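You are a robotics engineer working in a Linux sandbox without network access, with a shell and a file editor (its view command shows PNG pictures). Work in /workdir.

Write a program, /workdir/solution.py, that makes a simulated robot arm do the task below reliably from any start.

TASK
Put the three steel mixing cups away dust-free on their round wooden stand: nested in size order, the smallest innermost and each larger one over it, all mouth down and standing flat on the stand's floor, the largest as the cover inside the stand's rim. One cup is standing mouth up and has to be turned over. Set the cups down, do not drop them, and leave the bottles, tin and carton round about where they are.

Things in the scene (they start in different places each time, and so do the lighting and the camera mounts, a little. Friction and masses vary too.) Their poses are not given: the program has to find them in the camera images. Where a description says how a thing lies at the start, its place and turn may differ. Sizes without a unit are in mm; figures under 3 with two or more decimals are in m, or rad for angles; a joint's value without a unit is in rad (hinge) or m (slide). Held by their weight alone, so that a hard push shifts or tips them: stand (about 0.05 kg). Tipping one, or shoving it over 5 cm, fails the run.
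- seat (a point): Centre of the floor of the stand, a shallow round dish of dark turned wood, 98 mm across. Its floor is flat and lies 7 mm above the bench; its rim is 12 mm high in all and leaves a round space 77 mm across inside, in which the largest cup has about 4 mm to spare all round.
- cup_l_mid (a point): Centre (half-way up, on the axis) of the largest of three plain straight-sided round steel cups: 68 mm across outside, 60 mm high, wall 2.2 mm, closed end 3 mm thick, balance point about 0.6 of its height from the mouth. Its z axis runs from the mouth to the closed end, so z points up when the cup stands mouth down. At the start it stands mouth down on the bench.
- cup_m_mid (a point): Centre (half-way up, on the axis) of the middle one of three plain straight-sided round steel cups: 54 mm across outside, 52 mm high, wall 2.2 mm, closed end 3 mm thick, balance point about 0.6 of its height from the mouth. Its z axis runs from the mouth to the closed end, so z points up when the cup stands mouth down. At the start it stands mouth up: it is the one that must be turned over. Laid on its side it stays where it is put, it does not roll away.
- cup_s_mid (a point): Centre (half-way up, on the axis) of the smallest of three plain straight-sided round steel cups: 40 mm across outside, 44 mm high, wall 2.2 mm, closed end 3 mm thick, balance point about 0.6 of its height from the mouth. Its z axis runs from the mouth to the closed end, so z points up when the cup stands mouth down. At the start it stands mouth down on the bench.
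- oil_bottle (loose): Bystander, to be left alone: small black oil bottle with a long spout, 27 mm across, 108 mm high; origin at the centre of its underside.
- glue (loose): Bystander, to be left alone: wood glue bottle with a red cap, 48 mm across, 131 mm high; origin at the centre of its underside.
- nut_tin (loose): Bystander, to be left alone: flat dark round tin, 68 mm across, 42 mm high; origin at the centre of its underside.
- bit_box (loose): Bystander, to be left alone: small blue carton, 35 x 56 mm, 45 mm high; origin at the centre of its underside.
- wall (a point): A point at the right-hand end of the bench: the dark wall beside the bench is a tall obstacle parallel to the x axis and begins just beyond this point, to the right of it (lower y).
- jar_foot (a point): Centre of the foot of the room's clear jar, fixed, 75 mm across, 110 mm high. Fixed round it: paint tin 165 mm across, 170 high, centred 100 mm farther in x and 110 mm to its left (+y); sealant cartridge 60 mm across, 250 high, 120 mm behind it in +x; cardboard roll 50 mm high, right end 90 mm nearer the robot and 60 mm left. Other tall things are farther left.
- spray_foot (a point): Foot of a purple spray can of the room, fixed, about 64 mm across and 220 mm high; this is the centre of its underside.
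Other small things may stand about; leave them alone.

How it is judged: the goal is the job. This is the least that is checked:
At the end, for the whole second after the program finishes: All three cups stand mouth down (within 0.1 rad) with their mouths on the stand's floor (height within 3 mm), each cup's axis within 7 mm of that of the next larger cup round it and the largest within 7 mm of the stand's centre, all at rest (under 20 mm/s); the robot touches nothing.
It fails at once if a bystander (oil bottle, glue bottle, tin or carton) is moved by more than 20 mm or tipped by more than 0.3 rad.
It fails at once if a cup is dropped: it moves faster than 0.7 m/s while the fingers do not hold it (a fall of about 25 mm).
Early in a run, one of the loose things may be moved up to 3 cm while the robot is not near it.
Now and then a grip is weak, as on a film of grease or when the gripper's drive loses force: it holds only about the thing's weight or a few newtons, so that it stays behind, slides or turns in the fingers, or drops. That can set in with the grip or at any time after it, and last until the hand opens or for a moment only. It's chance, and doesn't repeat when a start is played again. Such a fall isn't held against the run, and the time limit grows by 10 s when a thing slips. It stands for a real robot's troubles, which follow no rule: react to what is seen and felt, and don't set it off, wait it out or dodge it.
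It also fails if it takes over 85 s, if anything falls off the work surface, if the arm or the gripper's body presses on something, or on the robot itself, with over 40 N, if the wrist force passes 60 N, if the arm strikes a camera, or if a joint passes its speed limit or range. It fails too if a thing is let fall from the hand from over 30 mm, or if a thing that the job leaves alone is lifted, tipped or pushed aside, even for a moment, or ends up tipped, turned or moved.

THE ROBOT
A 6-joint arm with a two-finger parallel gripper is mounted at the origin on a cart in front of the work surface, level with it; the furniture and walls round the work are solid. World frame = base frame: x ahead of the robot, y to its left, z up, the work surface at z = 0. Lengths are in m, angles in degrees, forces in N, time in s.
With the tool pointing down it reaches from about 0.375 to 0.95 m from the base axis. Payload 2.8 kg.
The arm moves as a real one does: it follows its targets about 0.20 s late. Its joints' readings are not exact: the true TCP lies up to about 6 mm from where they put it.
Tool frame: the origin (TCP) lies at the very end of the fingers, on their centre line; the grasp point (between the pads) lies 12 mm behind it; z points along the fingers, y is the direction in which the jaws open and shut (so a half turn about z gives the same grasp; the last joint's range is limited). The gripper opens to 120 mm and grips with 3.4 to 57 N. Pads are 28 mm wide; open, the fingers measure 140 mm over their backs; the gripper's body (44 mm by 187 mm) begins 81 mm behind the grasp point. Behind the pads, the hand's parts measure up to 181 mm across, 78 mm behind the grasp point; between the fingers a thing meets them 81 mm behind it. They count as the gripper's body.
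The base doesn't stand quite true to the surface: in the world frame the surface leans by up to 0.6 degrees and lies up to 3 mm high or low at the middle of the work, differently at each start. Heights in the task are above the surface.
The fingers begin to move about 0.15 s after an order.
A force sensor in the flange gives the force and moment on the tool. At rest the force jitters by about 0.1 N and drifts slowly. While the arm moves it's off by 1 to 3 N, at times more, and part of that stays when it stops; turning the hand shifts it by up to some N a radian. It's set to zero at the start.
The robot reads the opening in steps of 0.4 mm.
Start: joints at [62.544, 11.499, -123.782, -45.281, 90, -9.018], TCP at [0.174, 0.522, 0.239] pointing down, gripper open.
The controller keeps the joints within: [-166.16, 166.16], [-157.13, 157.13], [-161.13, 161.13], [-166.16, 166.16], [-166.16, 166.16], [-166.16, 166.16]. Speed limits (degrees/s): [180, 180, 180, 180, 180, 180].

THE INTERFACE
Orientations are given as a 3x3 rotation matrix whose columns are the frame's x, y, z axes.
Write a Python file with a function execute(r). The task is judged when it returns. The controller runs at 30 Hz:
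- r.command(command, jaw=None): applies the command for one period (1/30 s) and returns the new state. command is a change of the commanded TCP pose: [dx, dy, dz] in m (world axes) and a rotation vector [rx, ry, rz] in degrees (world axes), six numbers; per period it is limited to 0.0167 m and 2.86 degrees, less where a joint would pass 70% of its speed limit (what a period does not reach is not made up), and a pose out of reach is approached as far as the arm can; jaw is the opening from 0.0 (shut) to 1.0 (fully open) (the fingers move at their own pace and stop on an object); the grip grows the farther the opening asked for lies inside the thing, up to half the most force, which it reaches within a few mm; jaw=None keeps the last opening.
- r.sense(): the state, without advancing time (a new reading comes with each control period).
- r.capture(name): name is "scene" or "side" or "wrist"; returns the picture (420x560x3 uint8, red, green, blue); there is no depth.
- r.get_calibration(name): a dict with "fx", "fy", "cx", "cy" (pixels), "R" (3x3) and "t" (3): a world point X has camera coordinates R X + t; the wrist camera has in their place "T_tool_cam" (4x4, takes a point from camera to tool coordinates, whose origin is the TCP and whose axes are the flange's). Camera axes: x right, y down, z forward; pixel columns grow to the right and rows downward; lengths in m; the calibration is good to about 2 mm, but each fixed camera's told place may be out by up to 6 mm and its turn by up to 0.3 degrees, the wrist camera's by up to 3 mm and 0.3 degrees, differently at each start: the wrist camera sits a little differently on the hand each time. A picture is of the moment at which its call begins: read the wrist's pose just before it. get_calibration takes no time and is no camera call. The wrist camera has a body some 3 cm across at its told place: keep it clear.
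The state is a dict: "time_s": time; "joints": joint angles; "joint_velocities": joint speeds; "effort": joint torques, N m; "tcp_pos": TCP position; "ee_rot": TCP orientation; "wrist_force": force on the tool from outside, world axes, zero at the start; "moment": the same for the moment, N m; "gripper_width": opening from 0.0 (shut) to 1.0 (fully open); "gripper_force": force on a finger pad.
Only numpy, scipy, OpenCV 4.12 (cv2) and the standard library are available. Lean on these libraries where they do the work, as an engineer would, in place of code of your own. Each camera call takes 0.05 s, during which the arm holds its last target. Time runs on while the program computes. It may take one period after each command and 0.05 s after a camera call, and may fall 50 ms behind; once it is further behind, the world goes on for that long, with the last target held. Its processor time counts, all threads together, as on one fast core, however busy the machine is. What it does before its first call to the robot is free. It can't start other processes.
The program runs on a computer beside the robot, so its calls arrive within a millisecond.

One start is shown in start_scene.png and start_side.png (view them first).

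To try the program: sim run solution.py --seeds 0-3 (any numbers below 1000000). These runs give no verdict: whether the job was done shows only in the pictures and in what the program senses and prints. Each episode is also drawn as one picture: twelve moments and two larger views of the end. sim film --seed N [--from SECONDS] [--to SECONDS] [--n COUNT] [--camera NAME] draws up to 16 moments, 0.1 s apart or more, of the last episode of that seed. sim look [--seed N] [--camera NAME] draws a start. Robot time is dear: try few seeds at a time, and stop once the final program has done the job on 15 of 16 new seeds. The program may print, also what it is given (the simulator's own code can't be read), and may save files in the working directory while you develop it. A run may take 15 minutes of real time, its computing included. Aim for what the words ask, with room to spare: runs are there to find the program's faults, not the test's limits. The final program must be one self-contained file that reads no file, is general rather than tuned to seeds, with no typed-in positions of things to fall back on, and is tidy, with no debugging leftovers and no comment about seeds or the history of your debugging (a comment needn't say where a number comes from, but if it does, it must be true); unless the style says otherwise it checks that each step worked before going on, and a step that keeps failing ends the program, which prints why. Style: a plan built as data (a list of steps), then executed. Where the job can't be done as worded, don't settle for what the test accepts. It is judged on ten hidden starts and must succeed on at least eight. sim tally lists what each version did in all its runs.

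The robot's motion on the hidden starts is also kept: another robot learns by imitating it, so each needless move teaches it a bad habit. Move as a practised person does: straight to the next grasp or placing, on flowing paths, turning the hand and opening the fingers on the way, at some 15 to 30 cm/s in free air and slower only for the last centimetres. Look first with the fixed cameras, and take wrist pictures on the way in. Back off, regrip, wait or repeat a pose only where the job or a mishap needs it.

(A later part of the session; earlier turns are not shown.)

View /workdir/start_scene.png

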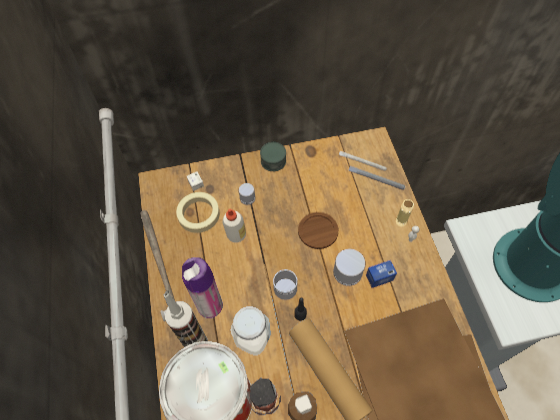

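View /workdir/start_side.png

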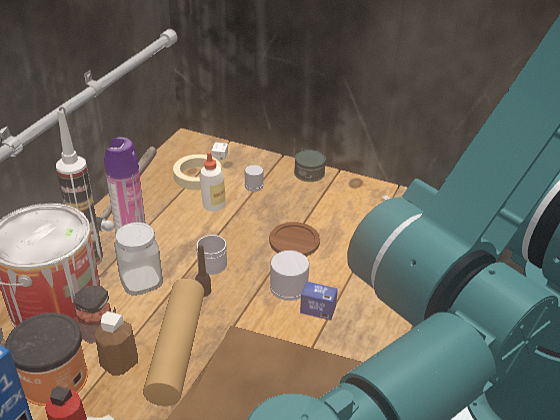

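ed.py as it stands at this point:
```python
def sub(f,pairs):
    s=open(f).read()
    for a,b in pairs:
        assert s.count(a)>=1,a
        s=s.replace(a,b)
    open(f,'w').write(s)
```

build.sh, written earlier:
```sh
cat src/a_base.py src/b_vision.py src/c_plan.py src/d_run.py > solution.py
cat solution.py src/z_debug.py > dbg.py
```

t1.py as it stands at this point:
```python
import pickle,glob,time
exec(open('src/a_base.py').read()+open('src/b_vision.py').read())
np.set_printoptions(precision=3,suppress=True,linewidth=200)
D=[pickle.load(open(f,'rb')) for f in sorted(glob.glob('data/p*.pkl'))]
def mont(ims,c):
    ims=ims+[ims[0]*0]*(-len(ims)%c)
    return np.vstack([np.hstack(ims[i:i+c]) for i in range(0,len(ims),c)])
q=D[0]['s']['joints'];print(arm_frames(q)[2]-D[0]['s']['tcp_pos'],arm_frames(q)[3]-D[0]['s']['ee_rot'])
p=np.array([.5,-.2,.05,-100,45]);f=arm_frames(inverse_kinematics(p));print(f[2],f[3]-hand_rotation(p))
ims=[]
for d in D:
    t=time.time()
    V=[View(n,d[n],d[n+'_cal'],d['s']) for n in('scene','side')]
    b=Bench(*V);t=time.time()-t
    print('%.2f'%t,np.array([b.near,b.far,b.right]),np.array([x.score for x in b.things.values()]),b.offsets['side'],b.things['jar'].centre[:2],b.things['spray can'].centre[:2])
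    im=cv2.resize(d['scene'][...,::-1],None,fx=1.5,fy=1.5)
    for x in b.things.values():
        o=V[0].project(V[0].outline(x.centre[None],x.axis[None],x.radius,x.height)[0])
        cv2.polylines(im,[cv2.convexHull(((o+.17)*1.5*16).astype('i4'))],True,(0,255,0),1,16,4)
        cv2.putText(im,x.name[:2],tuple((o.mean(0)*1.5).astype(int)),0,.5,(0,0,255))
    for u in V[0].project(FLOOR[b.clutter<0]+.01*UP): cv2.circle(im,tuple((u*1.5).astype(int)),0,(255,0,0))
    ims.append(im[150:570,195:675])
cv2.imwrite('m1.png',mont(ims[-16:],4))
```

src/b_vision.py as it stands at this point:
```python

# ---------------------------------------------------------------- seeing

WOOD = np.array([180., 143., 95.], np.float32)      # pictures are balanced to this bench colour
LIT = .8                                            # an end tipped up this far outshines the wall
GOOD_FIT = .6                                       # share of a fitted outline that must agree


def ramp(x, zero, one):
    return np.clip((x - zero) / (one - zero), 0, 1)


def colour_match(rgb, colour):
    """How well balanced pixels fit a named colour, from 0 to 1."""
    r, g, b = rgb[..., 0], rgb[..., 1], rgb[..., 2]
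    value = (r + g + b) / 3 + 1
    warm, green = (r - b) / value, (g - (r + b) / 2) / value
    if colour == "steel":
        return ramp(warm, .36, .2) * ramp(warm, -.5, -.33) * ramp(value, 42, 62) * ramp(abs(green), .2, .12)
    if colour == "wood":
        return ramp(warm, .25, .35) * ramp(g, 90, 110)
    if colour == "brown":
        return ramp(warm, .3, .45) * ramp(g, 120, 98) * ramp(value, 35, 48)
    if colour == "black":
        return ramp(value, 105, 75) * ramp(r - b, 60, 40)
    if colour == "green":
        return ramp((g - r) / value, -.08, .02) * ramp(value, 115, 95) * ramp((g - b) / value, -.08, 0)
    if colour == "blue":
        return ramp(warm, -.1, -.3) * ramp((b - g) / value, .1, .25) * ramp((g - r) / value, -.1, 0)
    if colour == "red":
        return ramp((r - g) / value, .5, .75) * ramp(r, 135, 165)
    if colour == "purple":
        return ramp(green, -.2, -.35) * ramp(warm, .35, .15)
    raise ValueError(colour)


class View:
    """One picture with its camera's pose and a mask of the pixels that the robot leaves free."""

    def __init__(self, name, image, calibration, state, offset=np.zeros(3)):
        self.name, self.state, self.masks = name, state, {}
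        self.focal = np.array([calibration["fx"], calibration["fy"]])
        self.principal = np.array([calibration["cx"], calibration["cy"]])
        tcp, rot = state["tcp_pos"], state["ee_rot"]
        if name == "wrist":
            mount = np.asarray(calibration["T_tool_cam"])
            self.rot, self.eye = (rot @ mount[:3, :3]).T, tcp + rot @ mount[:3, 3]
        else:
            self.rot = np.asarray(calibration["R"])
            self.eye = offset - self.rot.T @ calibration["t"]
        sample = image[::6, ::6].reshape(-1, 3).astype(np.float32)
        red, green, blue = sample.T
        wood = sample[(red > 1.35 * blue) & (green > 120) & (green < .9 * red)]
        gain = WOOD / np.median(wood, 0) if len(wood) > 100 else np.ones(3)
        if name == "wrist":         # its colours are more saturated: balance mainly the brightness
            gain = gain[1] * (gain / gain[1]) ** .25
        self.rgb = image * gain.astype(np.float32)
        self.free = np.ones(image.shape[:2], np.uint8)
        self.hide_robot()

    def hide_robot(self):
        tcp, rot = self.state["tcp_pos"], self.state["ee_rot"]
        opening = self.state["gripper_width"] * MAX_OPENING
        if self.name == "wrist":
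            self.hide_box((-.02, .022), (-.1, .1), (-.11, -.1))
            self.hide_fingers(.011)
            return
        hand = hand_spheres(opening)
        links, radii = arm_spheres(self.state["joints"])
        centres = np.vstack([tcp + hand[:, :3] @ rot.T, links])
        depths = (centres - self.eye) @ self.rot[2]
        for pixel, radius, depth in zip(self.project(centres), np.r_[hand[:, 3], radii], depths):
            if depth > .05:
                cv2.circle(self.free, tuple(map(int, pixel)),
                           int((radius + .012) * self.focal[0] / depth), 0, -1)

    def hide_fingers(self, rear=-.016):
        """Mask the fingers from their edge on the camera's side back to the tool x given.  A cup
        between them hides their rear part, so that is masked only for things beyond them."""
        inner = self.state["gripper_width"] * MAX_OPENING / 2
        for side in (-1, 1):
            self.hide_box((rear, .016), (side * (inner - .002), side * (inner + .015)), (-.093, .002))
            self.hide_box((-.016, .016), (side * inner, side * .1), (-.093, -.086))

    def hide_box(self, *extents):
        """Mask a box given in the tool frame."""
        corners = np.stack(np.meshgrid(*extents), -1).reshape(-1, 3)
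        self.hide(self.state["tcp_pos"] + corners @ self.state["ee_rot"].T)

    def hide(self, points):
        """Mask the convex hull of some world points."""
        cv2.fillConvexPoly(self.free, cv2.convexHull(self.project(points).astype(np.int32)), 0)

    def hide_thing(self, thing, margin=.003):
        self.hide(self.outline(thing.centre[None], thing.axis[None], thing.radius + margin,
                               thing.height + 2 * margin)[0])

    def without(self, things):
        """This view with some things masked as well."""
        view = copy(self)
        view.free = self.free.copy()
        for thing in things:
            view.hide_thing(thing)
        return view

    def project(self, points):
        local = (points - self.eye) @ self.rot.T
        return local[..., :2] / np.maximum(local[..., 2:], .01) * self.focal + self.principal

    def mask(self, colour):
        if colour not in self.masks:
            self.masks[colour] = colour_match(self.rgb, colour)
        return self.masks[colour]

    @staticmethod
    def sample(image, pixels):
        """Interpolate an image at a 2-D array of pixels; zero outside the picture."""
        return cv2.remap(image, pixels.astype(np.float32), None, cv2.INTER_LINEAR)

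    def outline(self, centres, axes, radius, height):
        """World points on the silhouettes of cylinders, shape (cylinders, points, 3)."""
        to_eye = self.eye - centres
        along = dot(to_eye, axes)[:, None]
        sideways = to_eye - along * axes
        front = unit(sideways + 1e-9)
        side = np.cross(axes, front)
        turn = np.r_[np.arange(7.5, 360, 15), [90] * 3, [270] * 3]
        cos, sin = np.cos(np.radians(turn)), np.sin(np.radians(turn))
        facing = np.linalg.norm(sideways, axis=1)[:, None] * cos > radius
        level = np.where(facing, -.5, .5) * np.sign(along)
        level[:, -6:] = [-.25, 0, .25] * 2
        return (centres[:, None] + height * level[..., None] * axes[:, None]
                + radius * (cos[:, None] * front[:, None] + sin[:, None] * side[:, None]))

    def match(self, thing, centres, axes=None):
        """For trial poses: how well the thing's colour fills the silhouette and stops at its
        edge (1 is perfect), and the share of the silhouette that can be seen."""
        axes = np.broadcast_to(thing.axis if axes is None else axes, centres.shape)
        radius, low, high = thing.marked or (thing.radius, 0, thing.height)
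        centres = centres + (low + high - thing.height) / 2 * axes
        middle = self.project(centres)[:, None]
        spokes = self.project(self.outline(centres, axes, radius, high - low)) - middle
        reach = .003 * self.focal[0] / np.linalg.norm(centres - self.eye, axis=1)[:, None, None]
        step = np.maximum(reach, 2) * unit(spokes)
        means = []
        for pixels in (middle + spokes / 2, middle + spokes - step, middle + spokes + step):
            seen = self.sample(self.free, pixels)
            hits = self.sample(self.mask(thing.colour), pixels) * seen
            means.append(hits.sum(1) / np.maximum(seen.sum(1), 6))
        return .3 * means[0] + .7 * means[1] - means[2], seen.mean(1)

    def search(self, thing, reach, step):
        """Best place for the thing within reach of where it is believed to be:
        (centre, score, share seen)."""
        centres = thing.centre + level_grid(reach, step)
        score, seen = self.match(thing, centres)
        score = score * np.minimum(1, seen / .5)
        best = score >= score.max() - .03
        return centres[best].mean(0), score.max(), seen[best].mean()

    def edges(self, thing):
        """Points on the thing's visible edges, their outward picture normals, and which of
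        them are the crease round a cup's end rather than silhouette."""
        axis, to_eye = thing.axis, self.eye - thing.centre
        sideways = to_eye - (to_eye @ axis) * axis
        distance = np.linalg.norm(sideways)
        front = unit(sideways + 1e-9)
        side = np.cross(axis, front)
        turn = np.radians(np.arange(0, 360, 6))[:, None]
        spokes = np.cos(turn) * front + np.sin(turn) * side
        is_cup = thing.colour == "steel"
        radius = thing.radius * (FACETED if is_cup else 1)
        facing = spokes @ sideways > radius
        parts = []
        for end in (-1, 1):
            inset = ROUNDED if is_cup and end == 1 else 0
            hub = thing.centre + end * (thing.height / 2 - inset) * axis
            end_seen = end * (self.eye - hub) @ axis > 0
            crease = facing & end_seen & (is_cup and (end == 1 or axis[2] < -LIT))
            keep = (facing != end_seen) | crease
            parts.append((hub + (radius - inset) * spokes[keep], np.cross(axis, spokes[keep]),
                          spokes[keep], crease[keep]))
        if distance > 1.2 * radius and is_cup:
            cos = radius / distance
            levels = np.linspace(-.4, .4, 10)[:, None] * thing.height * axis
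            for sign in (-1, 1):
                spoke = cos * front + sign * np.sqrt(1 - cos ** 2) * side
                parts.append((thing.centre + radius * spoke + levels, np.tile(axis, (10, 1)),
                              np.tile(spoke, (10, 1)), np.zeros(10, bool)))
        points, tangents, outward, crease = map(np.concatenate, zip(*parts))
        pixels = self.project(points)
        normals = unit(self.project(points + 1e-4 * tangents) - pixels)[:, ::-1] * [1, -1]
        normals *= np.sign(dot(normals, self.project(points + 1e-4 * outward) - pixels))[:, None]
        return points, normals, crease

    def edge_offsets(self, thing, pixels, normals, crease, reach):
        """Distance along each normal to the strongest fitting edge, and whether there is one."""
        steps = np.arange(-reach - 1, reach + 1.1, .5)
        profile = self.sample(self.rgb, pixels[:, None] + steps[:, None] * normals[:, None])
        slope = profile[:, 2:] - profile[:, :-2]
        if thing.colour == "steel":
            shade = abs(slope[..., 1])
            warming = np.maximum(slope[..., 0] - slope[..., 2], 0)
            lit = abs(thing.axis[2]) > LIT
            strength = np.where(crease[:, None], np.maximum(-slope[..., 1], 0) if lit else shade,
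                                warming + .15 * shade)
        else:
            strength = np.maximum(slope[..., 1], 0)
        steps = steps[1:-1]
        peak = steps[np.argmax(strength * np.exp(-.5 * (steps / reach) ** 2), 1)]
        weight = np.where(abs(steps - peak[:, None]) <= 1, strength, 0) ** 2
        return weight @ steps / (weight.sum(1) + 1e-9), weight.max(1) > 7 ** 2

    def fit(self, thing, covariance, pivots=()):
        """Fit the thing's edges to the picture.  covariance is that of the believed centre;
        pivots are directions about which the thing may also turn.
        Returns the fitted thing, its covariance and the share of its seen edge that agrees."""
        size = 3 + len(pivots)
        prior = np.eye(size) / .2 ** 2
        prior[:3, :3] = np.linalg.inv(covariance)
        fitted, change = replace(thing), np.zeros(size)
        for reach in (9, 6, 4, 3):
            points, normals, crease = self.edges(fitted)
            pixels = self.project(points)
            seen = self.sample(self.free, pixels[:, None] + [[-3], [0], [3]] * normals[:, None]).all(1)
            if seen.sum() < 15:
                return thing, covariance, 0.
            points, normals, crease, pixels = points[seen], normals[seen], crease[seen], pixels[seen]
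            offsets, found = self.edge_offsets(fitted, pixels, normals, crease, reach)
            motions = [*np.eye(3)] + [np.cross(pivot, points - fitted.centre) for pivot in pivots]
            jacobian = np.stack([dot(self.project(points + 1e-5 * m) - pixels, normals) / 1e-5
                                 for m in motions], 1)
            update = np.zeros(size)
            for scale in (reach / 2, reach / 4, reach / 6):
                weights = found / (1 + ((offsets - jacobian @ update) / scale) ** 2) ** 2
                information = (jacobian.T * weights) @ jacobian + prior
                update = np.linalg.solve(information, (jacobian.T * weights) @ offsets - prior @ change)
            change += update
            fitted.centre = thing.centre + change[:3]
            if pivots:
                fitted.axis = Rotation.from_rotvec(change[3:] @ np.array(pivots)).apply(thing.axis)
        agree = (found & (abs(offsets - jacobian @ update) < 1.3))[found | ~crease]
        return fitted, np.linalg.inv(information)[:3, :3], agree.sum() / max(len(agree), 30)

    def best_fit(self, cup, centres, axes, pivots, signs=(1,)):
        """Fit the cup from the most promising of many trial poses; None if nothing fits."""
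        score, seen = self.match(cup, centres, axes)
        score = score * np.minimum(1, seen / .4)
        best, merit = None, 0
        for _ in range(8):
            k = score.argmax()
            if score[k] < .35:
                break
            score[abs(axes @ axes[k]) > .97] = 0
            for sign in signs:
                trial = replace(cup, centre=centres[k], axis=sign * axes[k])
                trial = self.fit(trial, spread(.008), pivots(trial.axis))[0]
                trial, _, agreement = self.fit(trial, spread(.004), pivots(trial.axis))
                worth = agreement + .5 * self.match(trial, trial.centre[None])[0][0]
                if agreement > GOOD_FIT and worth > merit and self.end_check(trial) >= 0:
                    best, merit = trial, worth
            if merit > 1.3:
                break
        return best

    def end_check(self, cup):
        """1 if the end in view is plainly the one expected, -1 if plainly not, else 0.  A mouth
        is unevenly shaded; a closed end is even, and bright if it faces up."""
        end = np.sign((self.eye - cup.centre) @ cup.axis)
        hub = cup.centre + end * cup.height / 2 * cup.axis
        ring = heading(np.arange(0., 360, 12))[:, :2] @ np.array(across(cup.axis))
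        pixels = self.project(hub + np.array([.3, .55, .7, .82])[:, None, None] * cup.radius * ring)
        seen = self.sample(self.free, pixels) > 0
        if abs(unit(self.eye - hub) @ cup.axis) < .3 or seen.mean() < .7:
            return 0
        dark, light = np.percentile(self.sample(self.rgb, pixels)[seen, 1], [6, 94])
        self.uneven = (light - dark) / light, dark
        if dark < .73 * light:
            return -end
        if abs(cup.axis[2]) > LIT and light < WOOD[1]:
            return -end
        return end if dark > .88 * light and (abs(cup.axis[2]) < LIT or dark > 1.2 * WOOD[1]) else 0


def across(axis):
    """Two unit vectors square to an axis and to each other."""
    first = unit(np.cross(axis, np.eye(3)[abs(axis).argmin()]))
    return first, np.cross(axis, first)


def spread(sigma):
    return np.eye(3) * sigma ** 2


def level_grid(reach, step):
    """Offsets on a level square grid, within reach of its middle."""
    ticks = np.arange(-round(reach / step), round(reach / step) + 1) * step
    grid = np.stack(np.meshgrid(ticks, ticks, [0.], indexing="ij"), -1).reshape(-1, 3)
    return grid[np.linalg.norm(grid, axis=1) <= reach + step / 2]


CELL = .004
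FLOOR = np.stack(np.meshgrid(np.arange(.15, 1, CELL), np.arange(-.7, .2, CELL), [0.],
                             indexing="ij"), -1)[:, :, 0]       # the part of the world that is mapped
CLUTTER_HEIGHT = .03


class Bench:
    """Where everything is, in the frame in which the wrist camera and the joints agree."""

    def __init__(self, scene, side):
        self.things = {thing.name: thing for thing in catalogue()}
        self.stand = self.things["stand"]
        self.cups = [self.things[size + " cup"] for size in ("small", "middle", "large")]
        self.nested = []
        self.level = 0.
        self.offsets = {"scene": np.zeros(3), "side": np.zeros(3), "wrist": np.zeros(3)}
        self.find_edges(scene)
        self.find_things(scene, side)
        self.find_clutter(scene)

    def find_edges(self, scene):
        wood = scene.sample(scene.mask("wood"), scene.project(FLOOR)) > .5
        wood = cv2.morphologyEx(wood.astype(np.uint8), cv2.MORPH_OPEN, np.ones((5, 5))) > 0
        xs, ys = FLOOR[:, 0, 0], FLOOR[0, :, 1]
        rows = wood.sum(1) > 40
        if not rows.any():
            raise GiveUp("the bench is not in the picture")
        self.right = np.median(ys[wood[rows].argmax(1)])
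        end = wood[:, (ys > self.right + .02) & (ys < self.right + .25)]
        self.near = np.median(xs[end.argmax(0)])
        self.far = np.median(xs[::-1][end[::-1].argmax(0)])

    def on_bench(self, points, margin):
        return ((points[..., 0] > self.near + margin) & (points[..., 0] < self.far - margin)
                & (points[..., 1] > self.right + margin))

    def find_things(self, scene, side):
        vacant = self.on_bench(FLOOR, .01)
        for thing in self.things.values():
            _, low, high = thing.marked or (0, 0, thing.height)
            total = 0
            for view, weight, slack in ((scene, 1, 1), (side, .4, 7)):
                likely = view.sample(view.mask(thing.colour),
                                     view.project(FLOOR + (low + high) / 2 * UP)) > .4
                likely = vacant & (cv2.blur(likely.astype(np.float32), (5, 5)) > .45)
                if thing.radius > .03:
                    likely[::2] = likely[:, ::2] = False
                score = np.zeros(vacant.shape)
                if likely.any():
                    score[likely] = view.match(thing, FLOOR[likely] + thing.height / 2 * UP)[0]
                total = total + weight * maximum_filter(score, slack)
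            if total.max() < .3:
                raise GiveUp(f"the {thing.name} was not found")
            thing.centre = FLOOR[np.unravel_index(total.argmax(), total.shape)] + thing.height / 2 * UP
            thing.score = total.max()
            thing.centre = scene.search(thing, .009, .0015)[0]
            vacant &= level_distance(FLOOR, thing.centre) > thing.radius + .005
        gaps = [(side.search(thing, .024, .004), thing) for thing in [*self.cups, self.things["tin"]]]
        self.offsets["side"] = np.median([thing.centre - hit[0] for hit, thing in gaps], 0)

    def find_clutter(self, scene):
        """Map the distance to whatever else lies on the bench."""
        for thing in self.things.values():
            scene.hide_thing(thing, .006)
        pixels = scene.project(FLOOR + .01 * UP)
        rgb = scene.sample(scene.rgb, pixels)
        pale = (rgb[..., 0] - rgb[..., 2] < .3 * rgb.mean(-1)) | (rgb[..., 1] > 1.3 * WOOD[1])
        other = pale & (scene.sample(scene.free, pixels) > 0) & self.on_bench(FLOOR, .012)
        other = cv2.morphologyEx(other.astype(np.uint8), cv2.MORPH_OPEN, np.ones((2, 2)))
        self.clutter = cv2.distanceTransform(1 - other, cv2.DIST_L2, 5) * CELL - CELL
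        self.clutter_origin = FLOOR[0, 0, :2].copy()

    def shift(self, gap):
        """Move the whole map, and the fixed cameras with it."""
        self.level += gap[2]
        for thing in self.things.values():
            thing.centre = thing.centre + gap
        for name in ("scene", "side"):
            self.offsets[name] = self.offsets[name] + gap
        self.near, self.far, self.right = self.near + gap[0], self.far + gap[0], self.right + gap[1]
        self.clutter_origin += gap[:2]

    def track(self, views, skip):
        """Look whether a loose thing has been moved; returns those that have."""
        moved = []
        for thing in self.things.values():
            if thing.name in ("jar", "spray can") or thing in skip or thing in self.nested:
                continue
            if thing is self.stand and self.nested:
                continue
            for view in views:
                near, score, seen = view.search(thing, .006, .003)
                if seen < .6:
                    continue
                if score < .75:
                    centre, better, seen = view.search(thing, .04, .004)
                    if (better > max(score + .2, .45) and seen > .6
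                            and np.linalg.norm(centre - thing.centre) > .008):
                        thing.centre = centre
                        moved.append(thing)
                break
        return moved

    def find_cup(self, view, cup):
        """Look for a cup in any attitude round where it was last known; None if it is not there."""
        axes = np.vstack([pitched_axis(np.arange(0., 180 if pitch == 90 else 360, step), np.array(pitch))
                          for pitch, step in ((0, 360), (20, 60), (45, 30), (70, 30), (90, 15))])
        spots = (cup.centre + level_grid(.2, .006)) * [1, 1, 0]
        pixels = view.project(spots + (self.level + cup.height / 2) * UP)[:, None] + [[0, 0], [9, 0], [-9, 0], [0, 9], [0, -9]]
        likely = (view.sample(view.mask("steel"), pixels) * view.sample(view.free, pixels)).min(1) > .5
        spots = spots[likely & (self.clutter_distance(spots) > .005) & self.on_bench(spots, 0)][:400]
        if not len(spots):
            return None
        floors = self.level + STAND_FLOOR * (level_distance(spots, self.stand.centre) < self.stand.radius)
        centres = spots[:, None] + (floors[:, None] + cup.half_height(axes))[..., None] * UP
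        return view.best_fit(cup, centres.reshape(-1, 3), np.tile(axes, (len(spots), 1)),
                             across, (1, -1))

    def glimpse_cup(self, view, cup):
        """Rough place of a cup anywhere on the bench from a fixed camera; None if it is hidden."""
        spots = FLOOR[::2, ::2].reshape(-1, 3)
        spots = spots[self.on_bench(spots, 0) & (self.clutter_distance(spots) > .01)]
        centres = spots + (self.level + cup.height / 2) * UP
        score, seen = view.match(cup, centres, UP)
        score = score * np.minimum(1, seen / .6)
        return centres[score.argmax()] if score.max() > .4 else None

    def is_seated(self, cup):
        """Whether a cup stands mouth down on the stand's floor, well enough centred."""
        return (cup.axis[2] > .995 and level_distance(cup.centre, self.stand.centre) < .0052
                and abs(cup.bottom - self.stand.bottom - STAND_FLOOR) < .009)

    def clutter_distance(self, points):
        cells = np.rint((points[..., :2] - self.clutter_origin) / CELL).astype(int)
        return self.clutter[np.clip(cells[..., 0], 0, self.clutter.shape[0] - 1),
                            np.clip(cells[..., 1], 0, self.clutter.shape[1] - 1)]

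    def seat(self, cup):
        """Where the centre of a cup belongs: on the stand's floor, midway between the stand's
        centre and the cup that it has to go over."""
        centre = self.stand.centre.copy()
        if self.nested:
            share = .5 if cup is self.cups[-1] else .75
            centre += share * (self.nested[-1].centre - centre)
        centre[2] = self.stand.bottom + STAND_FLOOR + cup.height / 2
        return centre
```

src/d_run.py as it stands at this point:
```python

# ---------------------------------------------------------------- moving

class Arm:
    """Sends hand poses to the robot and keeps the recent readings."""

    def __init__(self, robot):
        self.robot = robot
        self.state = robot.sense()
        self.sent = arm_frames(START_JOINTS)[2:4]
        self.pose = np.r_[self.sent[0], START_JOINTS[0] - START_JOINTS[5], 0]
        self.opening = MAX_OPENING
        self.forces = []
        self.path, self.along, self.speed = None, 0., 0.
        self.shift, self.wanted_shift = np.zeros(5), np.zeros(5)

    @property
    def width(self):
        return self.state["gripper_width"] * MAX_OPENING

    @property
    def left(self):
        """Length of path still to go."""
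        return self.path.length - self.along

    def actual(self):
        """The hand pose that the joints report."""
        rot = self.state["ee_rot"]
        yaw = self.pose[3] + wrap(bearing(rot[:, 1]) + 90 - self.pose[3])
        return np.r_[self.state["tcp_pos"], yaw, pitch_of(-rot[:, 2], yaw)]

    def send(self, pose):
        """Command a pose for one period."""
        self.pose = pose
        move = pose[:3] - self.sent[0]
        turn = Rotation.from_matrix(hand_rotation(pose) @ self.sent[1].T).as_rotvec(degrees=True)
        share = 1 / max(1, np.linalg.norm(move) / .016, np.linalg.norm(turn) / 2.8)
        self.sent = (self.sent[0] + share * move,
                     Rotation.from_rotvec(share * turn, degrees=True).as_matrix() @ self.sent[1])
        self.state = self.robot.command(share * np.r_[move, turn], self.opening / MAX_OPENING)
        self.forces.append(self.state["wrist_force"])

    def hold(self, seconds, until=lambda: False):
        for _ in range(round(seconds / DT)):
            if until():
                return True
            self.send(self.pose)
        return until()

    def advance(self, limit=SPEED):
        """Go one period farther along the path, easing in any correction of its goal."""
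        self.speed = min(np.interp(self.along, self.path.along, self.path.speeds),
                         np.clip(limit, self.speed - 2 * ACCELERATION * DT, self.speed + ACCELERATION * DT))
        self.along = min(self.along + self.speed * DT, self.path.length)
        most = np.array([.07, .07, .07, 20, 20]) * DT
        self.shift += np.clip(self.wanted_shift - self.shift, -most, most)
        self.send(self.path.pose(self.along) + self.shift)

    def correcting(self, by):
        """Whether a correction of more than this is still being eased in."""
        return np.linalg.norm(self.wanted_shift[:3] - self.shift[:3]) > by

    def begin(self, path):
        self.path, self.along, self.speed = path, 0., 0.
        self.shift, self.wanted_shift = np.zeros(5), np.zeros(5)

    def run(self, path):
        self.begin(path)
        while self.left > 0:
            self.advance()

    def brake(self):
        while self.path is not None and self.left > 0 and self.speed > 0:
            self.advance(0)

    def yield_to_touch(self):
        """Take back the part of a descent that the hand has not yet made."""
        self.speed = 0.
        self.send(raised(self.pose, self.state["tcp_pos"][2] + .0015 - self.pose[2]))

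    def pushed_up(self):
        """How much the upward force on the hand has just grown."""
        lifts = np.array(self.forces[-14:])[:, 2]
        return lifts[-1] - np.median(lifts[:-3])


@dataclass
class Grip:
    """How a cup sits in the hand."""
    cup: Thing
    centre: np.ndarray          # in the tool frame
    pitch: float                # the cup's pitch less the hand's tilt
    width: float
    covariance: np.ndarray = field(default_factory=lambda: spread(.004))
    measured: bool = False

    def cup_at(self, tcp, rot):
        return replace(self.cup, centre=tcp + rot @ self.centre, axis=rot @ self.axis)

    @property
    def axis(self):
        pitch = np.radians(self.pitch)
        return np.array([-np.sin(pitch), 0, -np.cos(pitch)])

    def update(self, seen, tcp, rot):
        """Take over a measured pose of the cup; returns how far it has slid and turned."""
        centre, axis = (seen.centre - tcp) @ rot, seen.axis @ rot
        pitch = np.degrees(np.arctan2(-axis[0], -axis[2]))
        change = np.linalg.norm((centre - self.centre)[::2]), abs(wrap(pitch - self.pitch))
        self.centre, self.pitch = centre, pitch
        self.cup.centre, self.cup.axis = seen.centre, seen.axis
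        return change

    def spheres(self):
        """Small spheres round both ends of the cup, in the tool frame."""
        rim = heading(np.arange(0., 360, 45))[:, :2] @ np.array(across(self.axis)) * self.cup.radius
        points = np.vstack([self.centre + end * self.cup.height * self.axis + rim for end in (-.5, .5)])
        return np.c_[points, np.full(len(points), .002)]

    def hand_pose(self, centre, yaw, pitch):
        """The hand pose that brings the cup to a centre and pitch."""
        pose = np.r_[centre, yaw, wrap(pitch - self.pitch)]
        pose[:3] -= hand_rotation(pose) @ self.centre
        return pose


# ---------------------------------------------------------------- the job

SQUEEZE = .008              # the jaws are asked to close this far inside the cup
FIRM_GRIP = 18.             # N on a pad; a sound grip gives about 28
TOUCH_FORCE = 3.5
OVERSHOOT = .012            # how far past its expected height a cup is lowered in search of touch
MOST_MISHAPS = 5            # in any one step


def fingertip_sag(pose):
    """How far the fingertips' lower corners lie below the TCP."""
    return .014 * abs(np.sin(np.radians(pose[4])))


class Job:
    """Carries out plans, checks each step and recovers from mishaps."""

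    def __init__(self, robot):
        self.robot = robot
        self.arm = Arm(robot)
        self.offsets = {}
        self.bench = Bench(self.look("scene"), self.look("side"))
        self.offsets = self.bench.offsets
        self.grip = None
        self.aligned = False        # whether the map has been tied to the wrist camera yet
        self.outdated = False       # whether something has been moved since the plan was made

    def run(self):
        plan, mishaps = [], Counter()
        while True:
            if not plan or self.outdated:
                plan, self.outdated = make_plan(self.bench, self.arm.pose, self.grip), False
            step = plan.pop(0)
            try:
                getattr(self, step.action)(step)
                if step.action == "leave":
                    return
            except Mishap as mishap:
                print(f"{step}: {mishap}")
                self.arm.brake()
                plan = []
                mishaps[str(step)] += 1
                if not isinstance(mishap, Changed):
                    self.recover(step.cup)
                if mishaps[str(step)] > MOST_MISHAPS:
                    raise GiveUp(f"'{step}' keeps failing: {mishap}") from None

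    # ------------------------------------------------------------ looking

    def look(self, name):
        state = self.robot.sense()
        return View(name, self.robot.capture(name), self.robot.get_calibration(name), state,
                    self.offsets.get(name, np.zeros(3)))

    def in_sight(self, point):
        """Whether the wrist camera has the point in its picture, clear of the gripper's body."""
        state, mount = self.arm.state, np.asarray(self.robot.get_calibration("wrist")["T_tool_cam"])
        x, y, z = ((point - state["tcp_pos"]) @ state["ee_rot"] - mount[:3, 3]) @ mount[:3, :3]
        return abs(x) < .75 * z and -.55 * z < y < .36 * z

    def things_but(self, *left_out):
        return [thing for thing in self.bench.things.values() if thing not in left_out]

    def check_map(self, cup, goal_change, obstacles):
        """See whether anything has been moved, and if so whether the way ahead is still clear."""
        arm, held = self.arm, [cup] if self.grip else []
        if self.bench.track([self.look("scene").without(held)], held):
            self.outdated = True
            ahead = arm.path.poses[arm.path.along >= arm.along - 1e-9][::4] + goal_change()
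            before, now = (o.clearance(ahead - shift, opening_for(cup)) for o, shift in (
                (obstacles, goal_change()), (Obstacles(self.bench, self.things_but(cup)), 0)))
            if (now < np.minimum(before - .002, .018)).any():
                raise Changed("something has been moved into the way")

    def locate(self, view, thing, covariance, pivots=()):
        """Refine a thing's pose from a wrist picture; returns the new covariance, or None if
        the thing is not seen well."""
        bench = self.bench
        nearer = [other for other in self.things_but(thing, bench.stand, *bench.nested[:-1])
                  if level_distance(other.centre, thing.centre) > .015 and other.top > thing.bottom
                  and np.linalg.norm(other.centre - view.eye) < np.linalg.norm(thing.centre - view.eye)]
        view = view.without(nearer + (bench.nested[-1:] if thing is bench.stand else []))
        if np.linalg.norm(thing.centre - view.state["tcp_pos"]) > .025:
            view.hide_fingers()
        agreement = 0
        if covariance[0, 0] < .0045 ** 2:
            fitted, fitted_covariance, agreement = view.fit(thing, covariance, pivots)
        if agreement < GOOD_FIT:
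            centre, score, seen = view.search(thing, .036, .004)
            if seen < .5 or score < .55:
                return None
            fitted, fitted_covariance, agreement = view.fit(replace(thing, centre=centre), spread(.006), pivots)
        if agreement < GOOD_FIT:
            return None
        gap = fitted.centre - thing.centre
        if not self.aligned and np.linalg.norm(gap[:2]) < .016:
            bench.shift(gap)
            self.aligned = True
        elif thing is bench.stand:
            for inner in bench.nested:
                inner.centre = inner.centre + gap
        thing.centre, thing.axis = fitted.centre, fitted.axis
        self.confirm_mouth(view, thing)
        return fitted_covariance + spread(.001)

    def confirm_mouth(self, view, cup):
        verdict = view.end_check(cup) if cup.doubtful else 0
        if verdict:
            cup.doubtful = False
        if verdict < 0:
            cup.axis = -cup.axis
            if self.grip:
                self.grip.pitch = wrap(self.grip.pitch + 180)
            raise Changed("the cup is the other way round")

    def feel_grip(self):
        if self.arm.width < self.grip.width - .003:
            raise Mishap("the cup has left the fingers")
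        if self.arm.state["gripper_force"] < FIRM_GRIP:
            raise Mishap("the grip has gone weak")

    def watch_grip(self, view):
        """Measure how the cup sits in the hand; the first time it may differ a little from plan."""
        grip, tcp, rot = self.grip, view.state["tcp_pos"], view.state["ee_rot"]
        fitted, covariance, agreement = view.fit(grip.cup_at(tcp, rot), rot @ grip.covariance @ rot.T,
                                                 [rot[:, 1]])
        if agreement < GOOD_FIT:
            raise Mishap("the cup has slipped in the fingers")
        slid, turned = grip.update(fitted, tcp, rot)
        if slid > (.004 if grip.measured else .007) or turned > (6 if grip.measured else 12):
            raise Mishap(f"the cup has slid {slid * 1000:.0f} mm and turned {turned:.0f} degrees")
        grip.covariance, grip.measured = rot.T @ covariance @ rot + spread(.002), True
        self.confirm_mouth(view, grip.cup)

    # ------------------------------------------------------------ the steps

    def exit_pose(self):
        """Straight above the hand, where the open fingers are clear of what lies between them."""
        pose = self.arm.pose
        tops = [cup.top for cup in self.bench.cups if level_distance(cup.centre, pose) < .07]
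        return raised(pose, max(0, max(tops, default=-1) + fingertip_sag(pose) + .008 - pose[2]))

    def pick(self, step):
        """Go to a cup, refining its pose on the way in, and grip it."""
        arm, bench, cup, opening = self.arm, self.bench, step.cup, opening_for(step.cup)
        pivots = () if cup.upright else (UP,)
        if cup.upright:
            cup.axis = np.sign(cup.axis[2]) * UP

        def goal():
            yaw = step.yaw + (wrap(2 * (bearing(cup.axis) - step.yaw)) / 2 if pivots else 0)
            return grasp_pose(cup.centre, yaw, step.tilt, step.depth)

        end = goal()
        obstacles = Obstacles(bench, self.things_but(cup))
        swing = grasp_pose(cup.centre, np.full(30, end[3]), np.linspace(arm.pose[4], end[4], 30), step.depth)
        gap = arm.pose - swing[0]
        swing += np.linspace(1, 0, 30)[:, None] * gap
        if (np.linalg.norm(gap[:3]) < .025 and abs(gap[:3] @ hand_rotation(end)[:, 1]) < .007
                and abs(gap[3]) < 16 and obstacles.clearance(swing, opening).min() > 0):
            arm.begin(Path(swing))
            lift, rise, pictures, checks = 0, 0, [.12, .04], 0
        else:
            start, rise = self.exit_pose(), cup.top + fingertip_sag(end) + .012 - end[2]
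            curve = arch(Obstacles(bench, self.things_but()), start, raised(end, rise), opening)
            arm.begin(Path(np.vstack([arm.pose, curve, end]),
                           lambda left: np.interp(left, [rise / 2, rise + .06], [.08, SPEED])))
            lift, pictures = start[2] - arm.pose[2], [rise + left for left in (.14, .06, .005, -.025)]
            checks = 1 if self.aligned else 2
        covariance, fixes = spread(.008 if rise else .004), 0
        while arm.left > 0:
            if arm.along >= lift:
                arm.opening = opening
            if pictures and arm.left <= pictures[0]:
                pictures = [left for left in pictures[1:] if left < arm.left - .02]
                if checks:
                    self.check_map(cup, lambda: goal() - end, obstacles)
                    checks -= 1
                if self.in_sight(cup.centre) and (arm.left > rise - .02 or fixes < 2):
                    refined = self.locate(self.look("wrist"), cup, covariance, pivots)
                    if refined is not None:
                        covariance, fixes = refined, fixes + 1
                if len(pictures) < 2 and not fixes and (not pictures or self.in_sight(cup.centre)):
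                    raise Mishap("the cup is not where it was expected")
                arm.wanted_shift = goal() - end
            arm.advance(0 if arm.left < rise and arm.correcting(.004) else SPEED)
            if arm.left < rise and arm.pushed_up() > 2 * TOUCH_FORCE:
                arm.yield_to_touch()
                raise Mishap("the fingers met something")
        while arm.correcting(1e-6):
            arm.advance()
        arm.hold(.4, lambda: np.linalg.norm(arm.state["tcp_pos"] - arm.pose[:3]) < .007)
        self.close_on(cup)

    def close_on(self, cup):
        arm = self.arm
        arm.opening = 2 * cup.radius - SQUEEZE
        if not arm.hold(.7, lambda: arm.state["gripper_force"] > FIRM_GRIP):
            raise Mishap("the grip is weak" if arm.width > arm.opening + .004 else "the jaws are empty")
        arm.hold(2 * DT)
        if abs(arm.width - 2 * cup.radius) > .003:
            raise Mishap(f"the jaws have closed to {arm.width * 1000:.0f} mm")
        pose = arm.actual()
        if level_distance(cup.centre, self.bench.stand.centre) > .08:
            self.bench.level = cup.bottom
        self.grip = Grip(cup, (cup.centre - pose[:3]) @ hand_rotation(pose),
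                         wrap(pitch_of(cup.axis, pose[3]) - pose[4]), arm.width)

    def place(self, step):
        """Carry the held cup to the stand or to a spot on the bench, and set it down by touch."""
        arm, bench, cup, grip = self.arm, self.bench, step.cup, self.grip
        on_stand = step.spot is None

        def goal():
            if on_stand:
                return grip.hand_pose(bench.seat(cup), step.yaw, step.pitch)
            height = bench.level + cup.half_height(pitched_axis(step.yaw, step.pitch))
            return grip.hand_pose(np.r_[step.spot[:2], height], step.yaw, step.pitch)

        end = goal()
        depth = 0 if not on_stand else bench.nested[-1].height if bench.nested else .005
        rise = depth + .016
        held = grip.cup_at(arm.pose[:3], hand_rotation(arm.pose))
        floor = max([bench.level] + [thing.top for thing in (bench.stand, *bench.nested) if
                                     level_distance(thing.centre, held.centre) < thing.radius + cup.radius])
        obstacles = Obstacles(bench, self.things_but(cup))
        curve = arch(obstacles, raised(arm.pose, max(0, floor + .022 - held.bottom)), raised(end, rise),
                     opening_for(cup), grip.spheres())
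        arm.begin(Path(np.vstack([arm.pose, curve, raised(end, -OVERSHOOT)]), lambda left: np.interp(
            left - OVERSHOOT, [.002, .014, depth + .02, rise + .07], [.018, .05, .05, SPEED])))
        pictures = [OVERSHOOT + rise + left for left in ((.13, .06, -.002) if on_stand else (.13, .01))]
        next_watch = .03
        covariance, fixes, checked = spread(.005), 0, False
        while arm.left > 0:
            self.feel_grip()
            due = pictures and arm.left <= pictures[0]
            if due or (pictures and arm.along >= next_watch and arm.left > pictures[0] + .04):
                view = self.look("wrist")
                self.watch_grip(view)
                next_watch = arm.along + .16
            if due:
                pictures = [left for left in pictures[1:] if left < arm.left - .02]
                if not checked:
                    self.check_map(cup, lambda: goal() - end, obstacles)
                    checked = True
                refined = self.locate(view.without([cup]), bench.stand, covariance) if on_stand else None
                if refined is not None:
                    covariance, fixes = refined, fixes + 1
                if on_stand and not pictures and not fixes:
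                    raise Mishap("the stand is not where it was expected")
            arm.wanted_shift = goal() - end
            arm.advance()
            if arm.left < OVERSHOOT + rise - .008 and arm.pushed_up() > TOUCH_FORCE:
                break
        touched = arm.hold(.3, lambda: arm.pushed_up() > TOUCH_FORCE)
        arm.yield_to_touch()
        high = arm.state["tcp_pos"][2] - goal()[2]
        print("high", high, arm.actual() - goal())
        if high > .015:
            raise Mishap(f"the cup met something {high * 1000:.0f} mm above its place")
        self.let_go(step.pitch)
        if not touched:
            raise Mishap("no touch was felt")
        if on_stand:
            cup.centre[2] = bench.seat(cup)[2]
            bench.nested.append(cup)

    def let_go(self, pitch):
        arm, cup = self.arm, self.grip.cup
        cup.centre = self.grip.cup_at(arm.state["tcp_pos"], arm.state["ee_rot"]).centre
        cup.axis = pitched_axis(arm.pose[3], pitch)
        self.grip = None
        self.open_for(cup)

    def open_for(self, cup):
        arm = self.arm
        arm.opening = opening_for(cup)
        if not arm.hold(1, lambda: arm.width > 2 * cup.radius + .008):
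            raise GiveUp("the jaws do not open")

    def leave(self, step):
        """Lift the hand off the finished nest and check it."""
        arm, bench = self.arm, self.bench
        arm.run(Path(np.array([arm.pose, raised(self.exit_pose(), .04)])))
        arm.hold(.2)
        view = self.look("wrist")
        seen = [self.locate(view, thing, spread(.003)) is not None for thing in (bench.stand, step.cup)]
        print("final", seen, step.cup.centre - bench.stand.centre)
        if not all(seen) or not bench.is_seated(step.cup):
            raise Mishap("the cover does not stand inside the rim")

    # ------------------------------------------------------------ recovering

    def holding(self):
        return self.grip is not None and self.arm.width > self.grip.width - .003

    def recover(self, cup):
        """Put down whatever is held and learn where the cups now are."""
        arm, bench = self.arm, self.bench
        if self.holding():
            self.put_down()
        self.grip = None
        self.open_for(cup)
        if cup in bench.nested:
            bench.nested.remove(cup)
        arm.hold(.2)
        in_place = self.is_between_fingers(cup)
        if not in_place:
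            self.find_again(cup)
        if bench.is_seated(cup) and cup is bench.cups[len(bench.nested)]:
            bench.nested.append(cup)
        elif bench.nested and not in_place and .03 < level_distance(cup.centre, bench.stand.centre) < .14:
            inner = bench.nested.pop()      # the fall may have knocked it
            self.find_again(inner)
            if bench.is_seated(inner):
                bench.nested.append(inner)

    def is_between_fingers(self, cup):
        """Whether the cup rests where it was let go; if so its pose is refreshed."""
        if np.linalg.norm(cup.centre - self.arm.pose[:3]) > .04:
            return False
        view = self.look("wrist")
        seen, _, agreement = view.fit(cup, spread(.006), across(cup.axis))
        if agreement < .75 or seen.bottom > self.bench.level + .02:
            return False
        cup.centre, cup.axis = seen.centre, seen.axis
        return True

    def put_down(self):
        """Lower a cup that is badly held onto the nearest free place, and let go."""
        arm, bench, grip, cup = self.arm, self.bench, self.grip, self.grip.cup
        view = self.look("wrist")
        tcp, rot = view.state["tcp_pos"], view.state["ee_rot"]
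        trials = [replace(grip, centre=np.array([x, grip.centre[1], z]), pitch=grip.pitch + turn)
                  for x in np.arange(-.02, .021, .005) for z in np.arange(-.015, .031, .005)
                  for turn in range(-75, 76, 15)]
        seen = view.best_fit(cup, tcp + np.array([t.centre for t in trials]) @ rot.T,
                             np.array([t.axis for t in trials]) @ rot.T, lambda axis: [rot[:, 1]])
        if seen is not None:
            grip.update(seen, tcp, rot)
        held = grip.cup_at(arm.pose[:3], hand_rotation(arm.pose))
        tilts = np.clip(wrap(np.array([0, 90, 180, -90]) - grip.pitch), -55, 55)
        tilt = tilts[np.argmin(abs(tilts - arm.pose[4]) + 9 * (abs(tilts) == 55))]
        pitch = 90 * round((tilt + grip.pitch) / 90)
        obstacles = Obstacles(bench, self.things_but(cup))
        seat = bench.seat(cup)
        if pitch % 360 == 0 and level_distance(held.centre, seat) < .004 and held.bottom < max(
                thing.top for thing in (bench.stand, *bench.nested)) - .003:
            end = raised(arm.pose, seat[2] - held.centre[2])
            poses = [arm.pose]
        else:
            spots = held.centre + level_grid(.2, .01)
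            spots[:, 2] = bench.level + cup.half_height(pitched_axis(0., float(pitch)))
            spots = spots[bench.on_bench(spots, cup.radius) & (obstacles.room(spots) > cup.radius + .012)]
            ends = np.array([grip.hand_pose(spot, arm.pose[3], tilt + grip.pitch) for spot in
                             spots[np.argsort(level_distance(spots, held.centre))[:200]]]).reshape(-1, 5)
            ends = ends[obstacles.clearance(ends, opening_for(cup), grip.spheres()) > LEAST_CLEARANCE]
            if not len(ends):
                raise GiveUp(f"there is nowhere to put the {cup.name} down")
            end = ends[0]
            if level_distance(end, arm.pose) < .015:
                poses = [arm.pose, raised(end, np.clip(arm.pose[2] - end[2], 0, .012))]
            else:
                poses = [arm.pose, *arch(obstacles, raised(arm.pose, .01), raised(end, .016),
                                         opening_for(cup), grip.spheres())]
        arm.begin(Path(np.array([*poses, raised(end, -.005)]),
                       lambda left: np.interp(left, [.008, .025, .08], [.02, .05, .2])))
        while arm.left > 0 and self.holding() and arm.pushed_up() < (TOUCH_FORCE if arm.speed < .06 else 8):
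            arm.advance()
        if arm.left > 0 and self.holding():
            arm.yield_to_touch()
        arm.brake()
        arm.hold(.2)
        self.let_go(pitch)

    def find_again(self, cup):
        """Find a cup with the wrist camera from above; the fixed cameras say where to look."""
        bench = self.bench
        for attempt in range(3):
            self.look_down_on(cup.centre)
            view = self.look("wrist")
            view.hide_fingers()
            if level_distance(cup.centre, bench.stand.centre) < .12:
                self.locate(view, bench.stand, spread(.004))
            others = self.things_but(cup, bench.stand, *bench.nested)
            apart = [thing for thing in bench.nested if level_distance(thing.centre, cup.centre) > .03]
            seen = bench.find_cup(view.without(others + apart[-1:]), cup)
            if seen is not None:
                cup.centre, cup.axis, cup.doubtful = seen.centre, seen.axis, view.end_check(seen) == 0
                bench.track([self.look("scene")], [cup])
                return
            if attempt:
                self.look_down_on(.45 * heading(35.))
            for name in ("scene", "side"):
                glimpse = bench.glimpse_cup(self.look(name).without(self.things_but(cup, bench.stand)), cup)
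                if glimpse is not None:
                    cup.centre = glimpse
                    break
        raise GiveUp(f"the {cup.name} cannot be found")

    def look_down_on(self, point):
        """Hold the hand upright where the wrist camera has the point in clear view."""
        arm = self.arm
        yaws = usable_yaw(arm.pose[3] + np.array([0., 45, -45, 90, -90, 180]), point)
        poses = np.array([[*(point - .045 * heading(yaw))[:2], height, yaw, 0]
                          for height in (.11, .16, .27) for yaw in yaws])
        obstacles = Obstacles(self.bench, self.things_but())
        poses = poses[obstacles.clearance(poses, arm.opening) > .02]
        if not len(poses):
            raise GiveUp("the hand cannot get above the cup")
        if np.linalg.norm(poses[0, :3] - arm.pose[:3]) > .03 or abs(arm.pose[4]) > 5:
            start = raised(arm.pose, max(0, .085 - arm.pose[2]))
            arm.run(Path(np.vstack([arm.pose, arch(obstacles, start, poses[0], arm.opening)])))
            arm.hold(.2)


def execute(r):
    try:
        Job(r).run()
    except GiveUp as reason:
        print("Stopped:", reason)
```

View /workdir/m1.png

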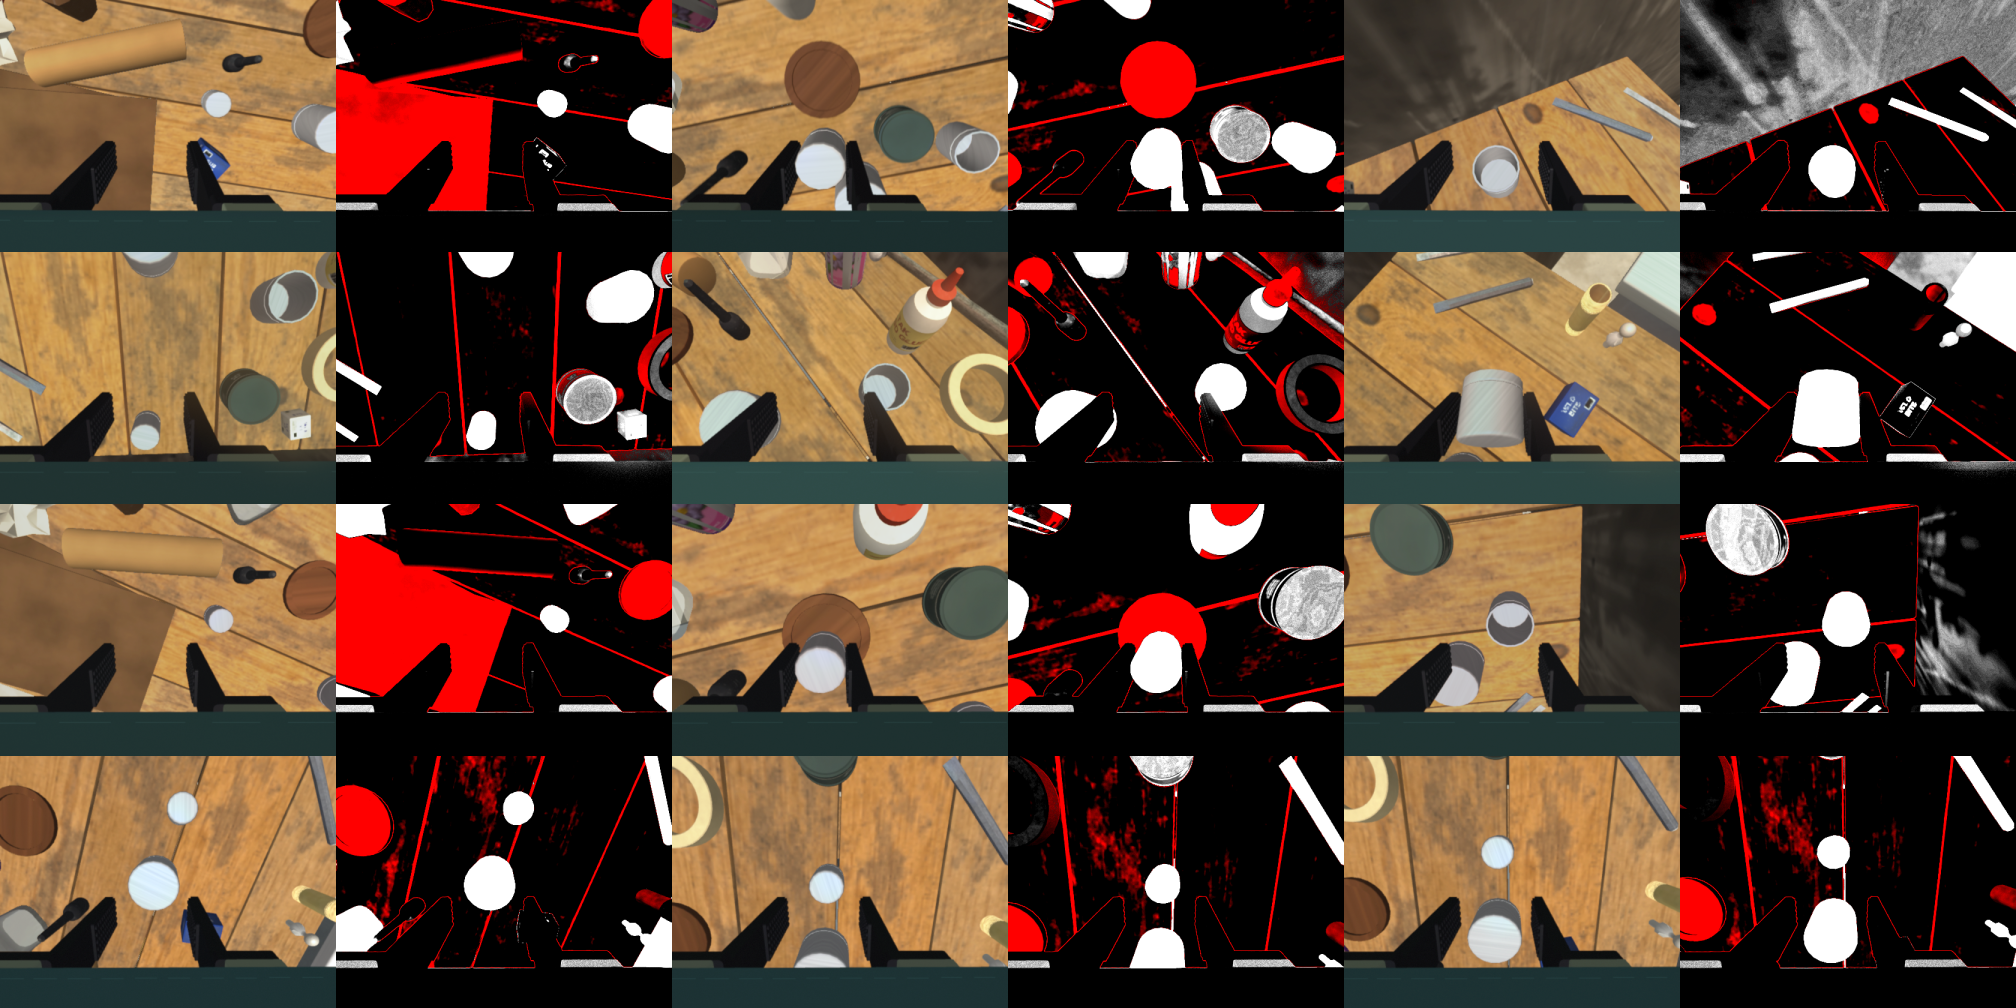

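```bash
cd /workdir; python3 - <<'E'
from ed import sub
sub('src/b_vision.py',[("ramp(value, 42, 62) * ramp(abs(green), .2, .12)","ramp(value, 52, 72) * ramp(abs(green), .17, .11)")])
sub('src/d_run.py',[("""        agreement = 0
        if covariance[0, 0] < .0045 ** 2:
            fitted, fitted_covariance, agreement = view.fit(thing, covariance, pivots)
        if agreement < GOOD_FIT:
            centre, score, seen = view.search(thing, .036, .004)
            if seen < .5 or score < .55:
                return None
            fitted, fitted_covariance, agreement = view.fit(replace(thing, centre=centre), spread(.006), pivots)
        if agreement < GOOD_FIT:
""","""        fits = [view.fit(thing, covariance, pivots)]
        if fits[0][2] < .85:
            centre, score, seen = view.search(thing, .036, .004)
            if seen > .5 and score > .5:
                fits.append(view.fit(replace(thing, centre=centre), spread(.006), pivots))
        fitted, fitted_covariance, agreement = max(fits, key=lambda fit: fit[2])
        if agreement < GOOD_FIT:
""")])
E
sh build.sh; mkdir -p old; mv logs/* old/; sim run dbg.py --seeds 0,2,3,4 | grep -v drawn
```

```text
seed 0: ran (32.91 s, 0.49 s of it while the program computed)
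  peaks (forces smoothed over 0.04 s; joint_speed as a share of its limit): {'wrist_N': 23.82, 'joint_speed': 0.48}
  printed:
    0.05 plan piS(-90,0) plS(-105,0) piM(-120,45) plM(-135,-45) piM(-135,45) plM(-135,-45) piL(-165,0) plL(-150,0) leL(0,0)
    4.06 moved [('stand', array([ 8., 12.,  0.]))]
    5.83 plan plS(-105,0) piM(-120,45) plM(-150,-45) piM(-150,45) plM(-135,-45) piL(-165,0) plL(-150,0) leL(0,0)
    8.79 high -0.0034530197279610715 [ 0.0005 -0.0001 -0.0035 -0.0031  0.0565]
    15.28 high 0.002516462154264678 [ 0.0006 -0.      0.0025  0.002  -0.181 ]
    17.68 place the middle cup on the stand: the grip has gone weak
    19.12 plan piM(-149,45) plM(-135,-45) piL(-165,0) plL(-150,0) leL(0,0)
    23.73 high 0.0022178947408629003 [ 0.0008  0.0002  0.0022  0.0214 -0.2427]
    30.49 high -0.0004306563441347916 [ 0.0006  0.0002 -0.0004 -0.006  -0.0928]
    31.56 final [True, True] [0.0009 0.0001 0.0315]
    log 7450
seed 2: ran (30.66 s, 0.79 s of it while the program computed)
  peaks (forces smoothed over 0.04 s; joint_speed as a share of its limit): {'wrist_N': 14.79, 'joint_speed': 0.45}
  printed:
    0.05 plan piS(0,0) plS(-15,0) piM(-120,45) plM(-150,-45) piM(-150,45) plM(-105,-45) piL(-45,0) plL(-30,0) leL(0,0)
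    2.87 moved [('middle cup', array([ 9., 27.,  0.]))]
    4.62 plan plS(-15,0) piM(-120,45) plM(-150,-45) piM(-150,45) plM(-105,-45) piL(-45,0) plL(-30,0) leL(0,0)
    8.22 high -0.002100101961392379 [ 0.0003  0.0001 -0.0021  0.0055  0.077 ]
    14.94 high 0.0037949980673857506 [ 0.0002  0.0012  0.0038 -0.0674 -0.1725]
    21.59 high 0.002835680866371114 [ 0.0004 -0.0001  0.0028 -0.1088 -0.104 ]
    28.27 high 0.0015189154880677694 [ 0.0008 -0.      0.0015  0.0292  0.16  ]
    29.31 final [True, True] [ 0.0015 -0.0005  0.031 ]
    log 1598
seed 3: ran (33.02 s, 0.42 s of it while the program computed)
  peaks (forces smoothed over 0.04 s; joint_speed as a share of its limit): {'wrist_N': 14.62, 'joint_speed': 0.51}
  printed:
    0.05 plan piS(14,0) plS(-15,0) piM(29,-45) plM(90,45) piM(90,-45) plM(45,45) piL(90,0) plL(105,0) leL(0,0)
    7.27 high -0.0027893714991635427 [ 0.0005 -0.0001 -0.0028  0.0173  0.1207]
    12.23 place the middle cup on the bench: the cup has slipped in the fingers
    15.28 plan piM(-113,45) plM(-135,-45) piL(-89,0) plL(-75,0) leL(0,0)
    23.67 high 0.0019226911205048637 [ 0.0008  0.0002  0.0019  0.0083 -0.2332]
    30.60 high -0.0008281008412845299 [ 0.0007  0.0001 -0.0008  0.0053  0.0783]
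    31.67 final [True, True] [ 0.0019 -0.0004  0.0301]
    log 4114
seed 4: ran (30.85 s, 0.47 s of it while the program computed)
  peaks (forces smoothed over 0.04 s; joint_speed as a share of its limit): {'wrist_N': 28.98, 'joint_speed': 0.41}
  printed:
    0.05 plan piS(-29,0) plS(-45,0) piM(-105,45) plM(-105,-45) piM(-105,45) plM(-75,-45) piL(-105,0) plL(-120,0) leL(0,0)
    8.88 high -0.0022974428516774614 [-0.0005  0.0002 -0.0023  0.0057  0.0515]
    15.16 high -0.0019833047404365436 [ 0.0001  0.0004 -0.002  -0.0816 -0.1101]
    21.52 high 0.002103255559666284 [ 0.0008 -0.0007  0.0021 -0.0523  0.0851]
    28.32 high -0.0001809088682236254 [ 0.0004  0.0004 -0.0002  0.0143 -0.0955]
    29.39 final [True, True] [-0.0002 -0.0003  0.0314]
    log 1229
4 run
```

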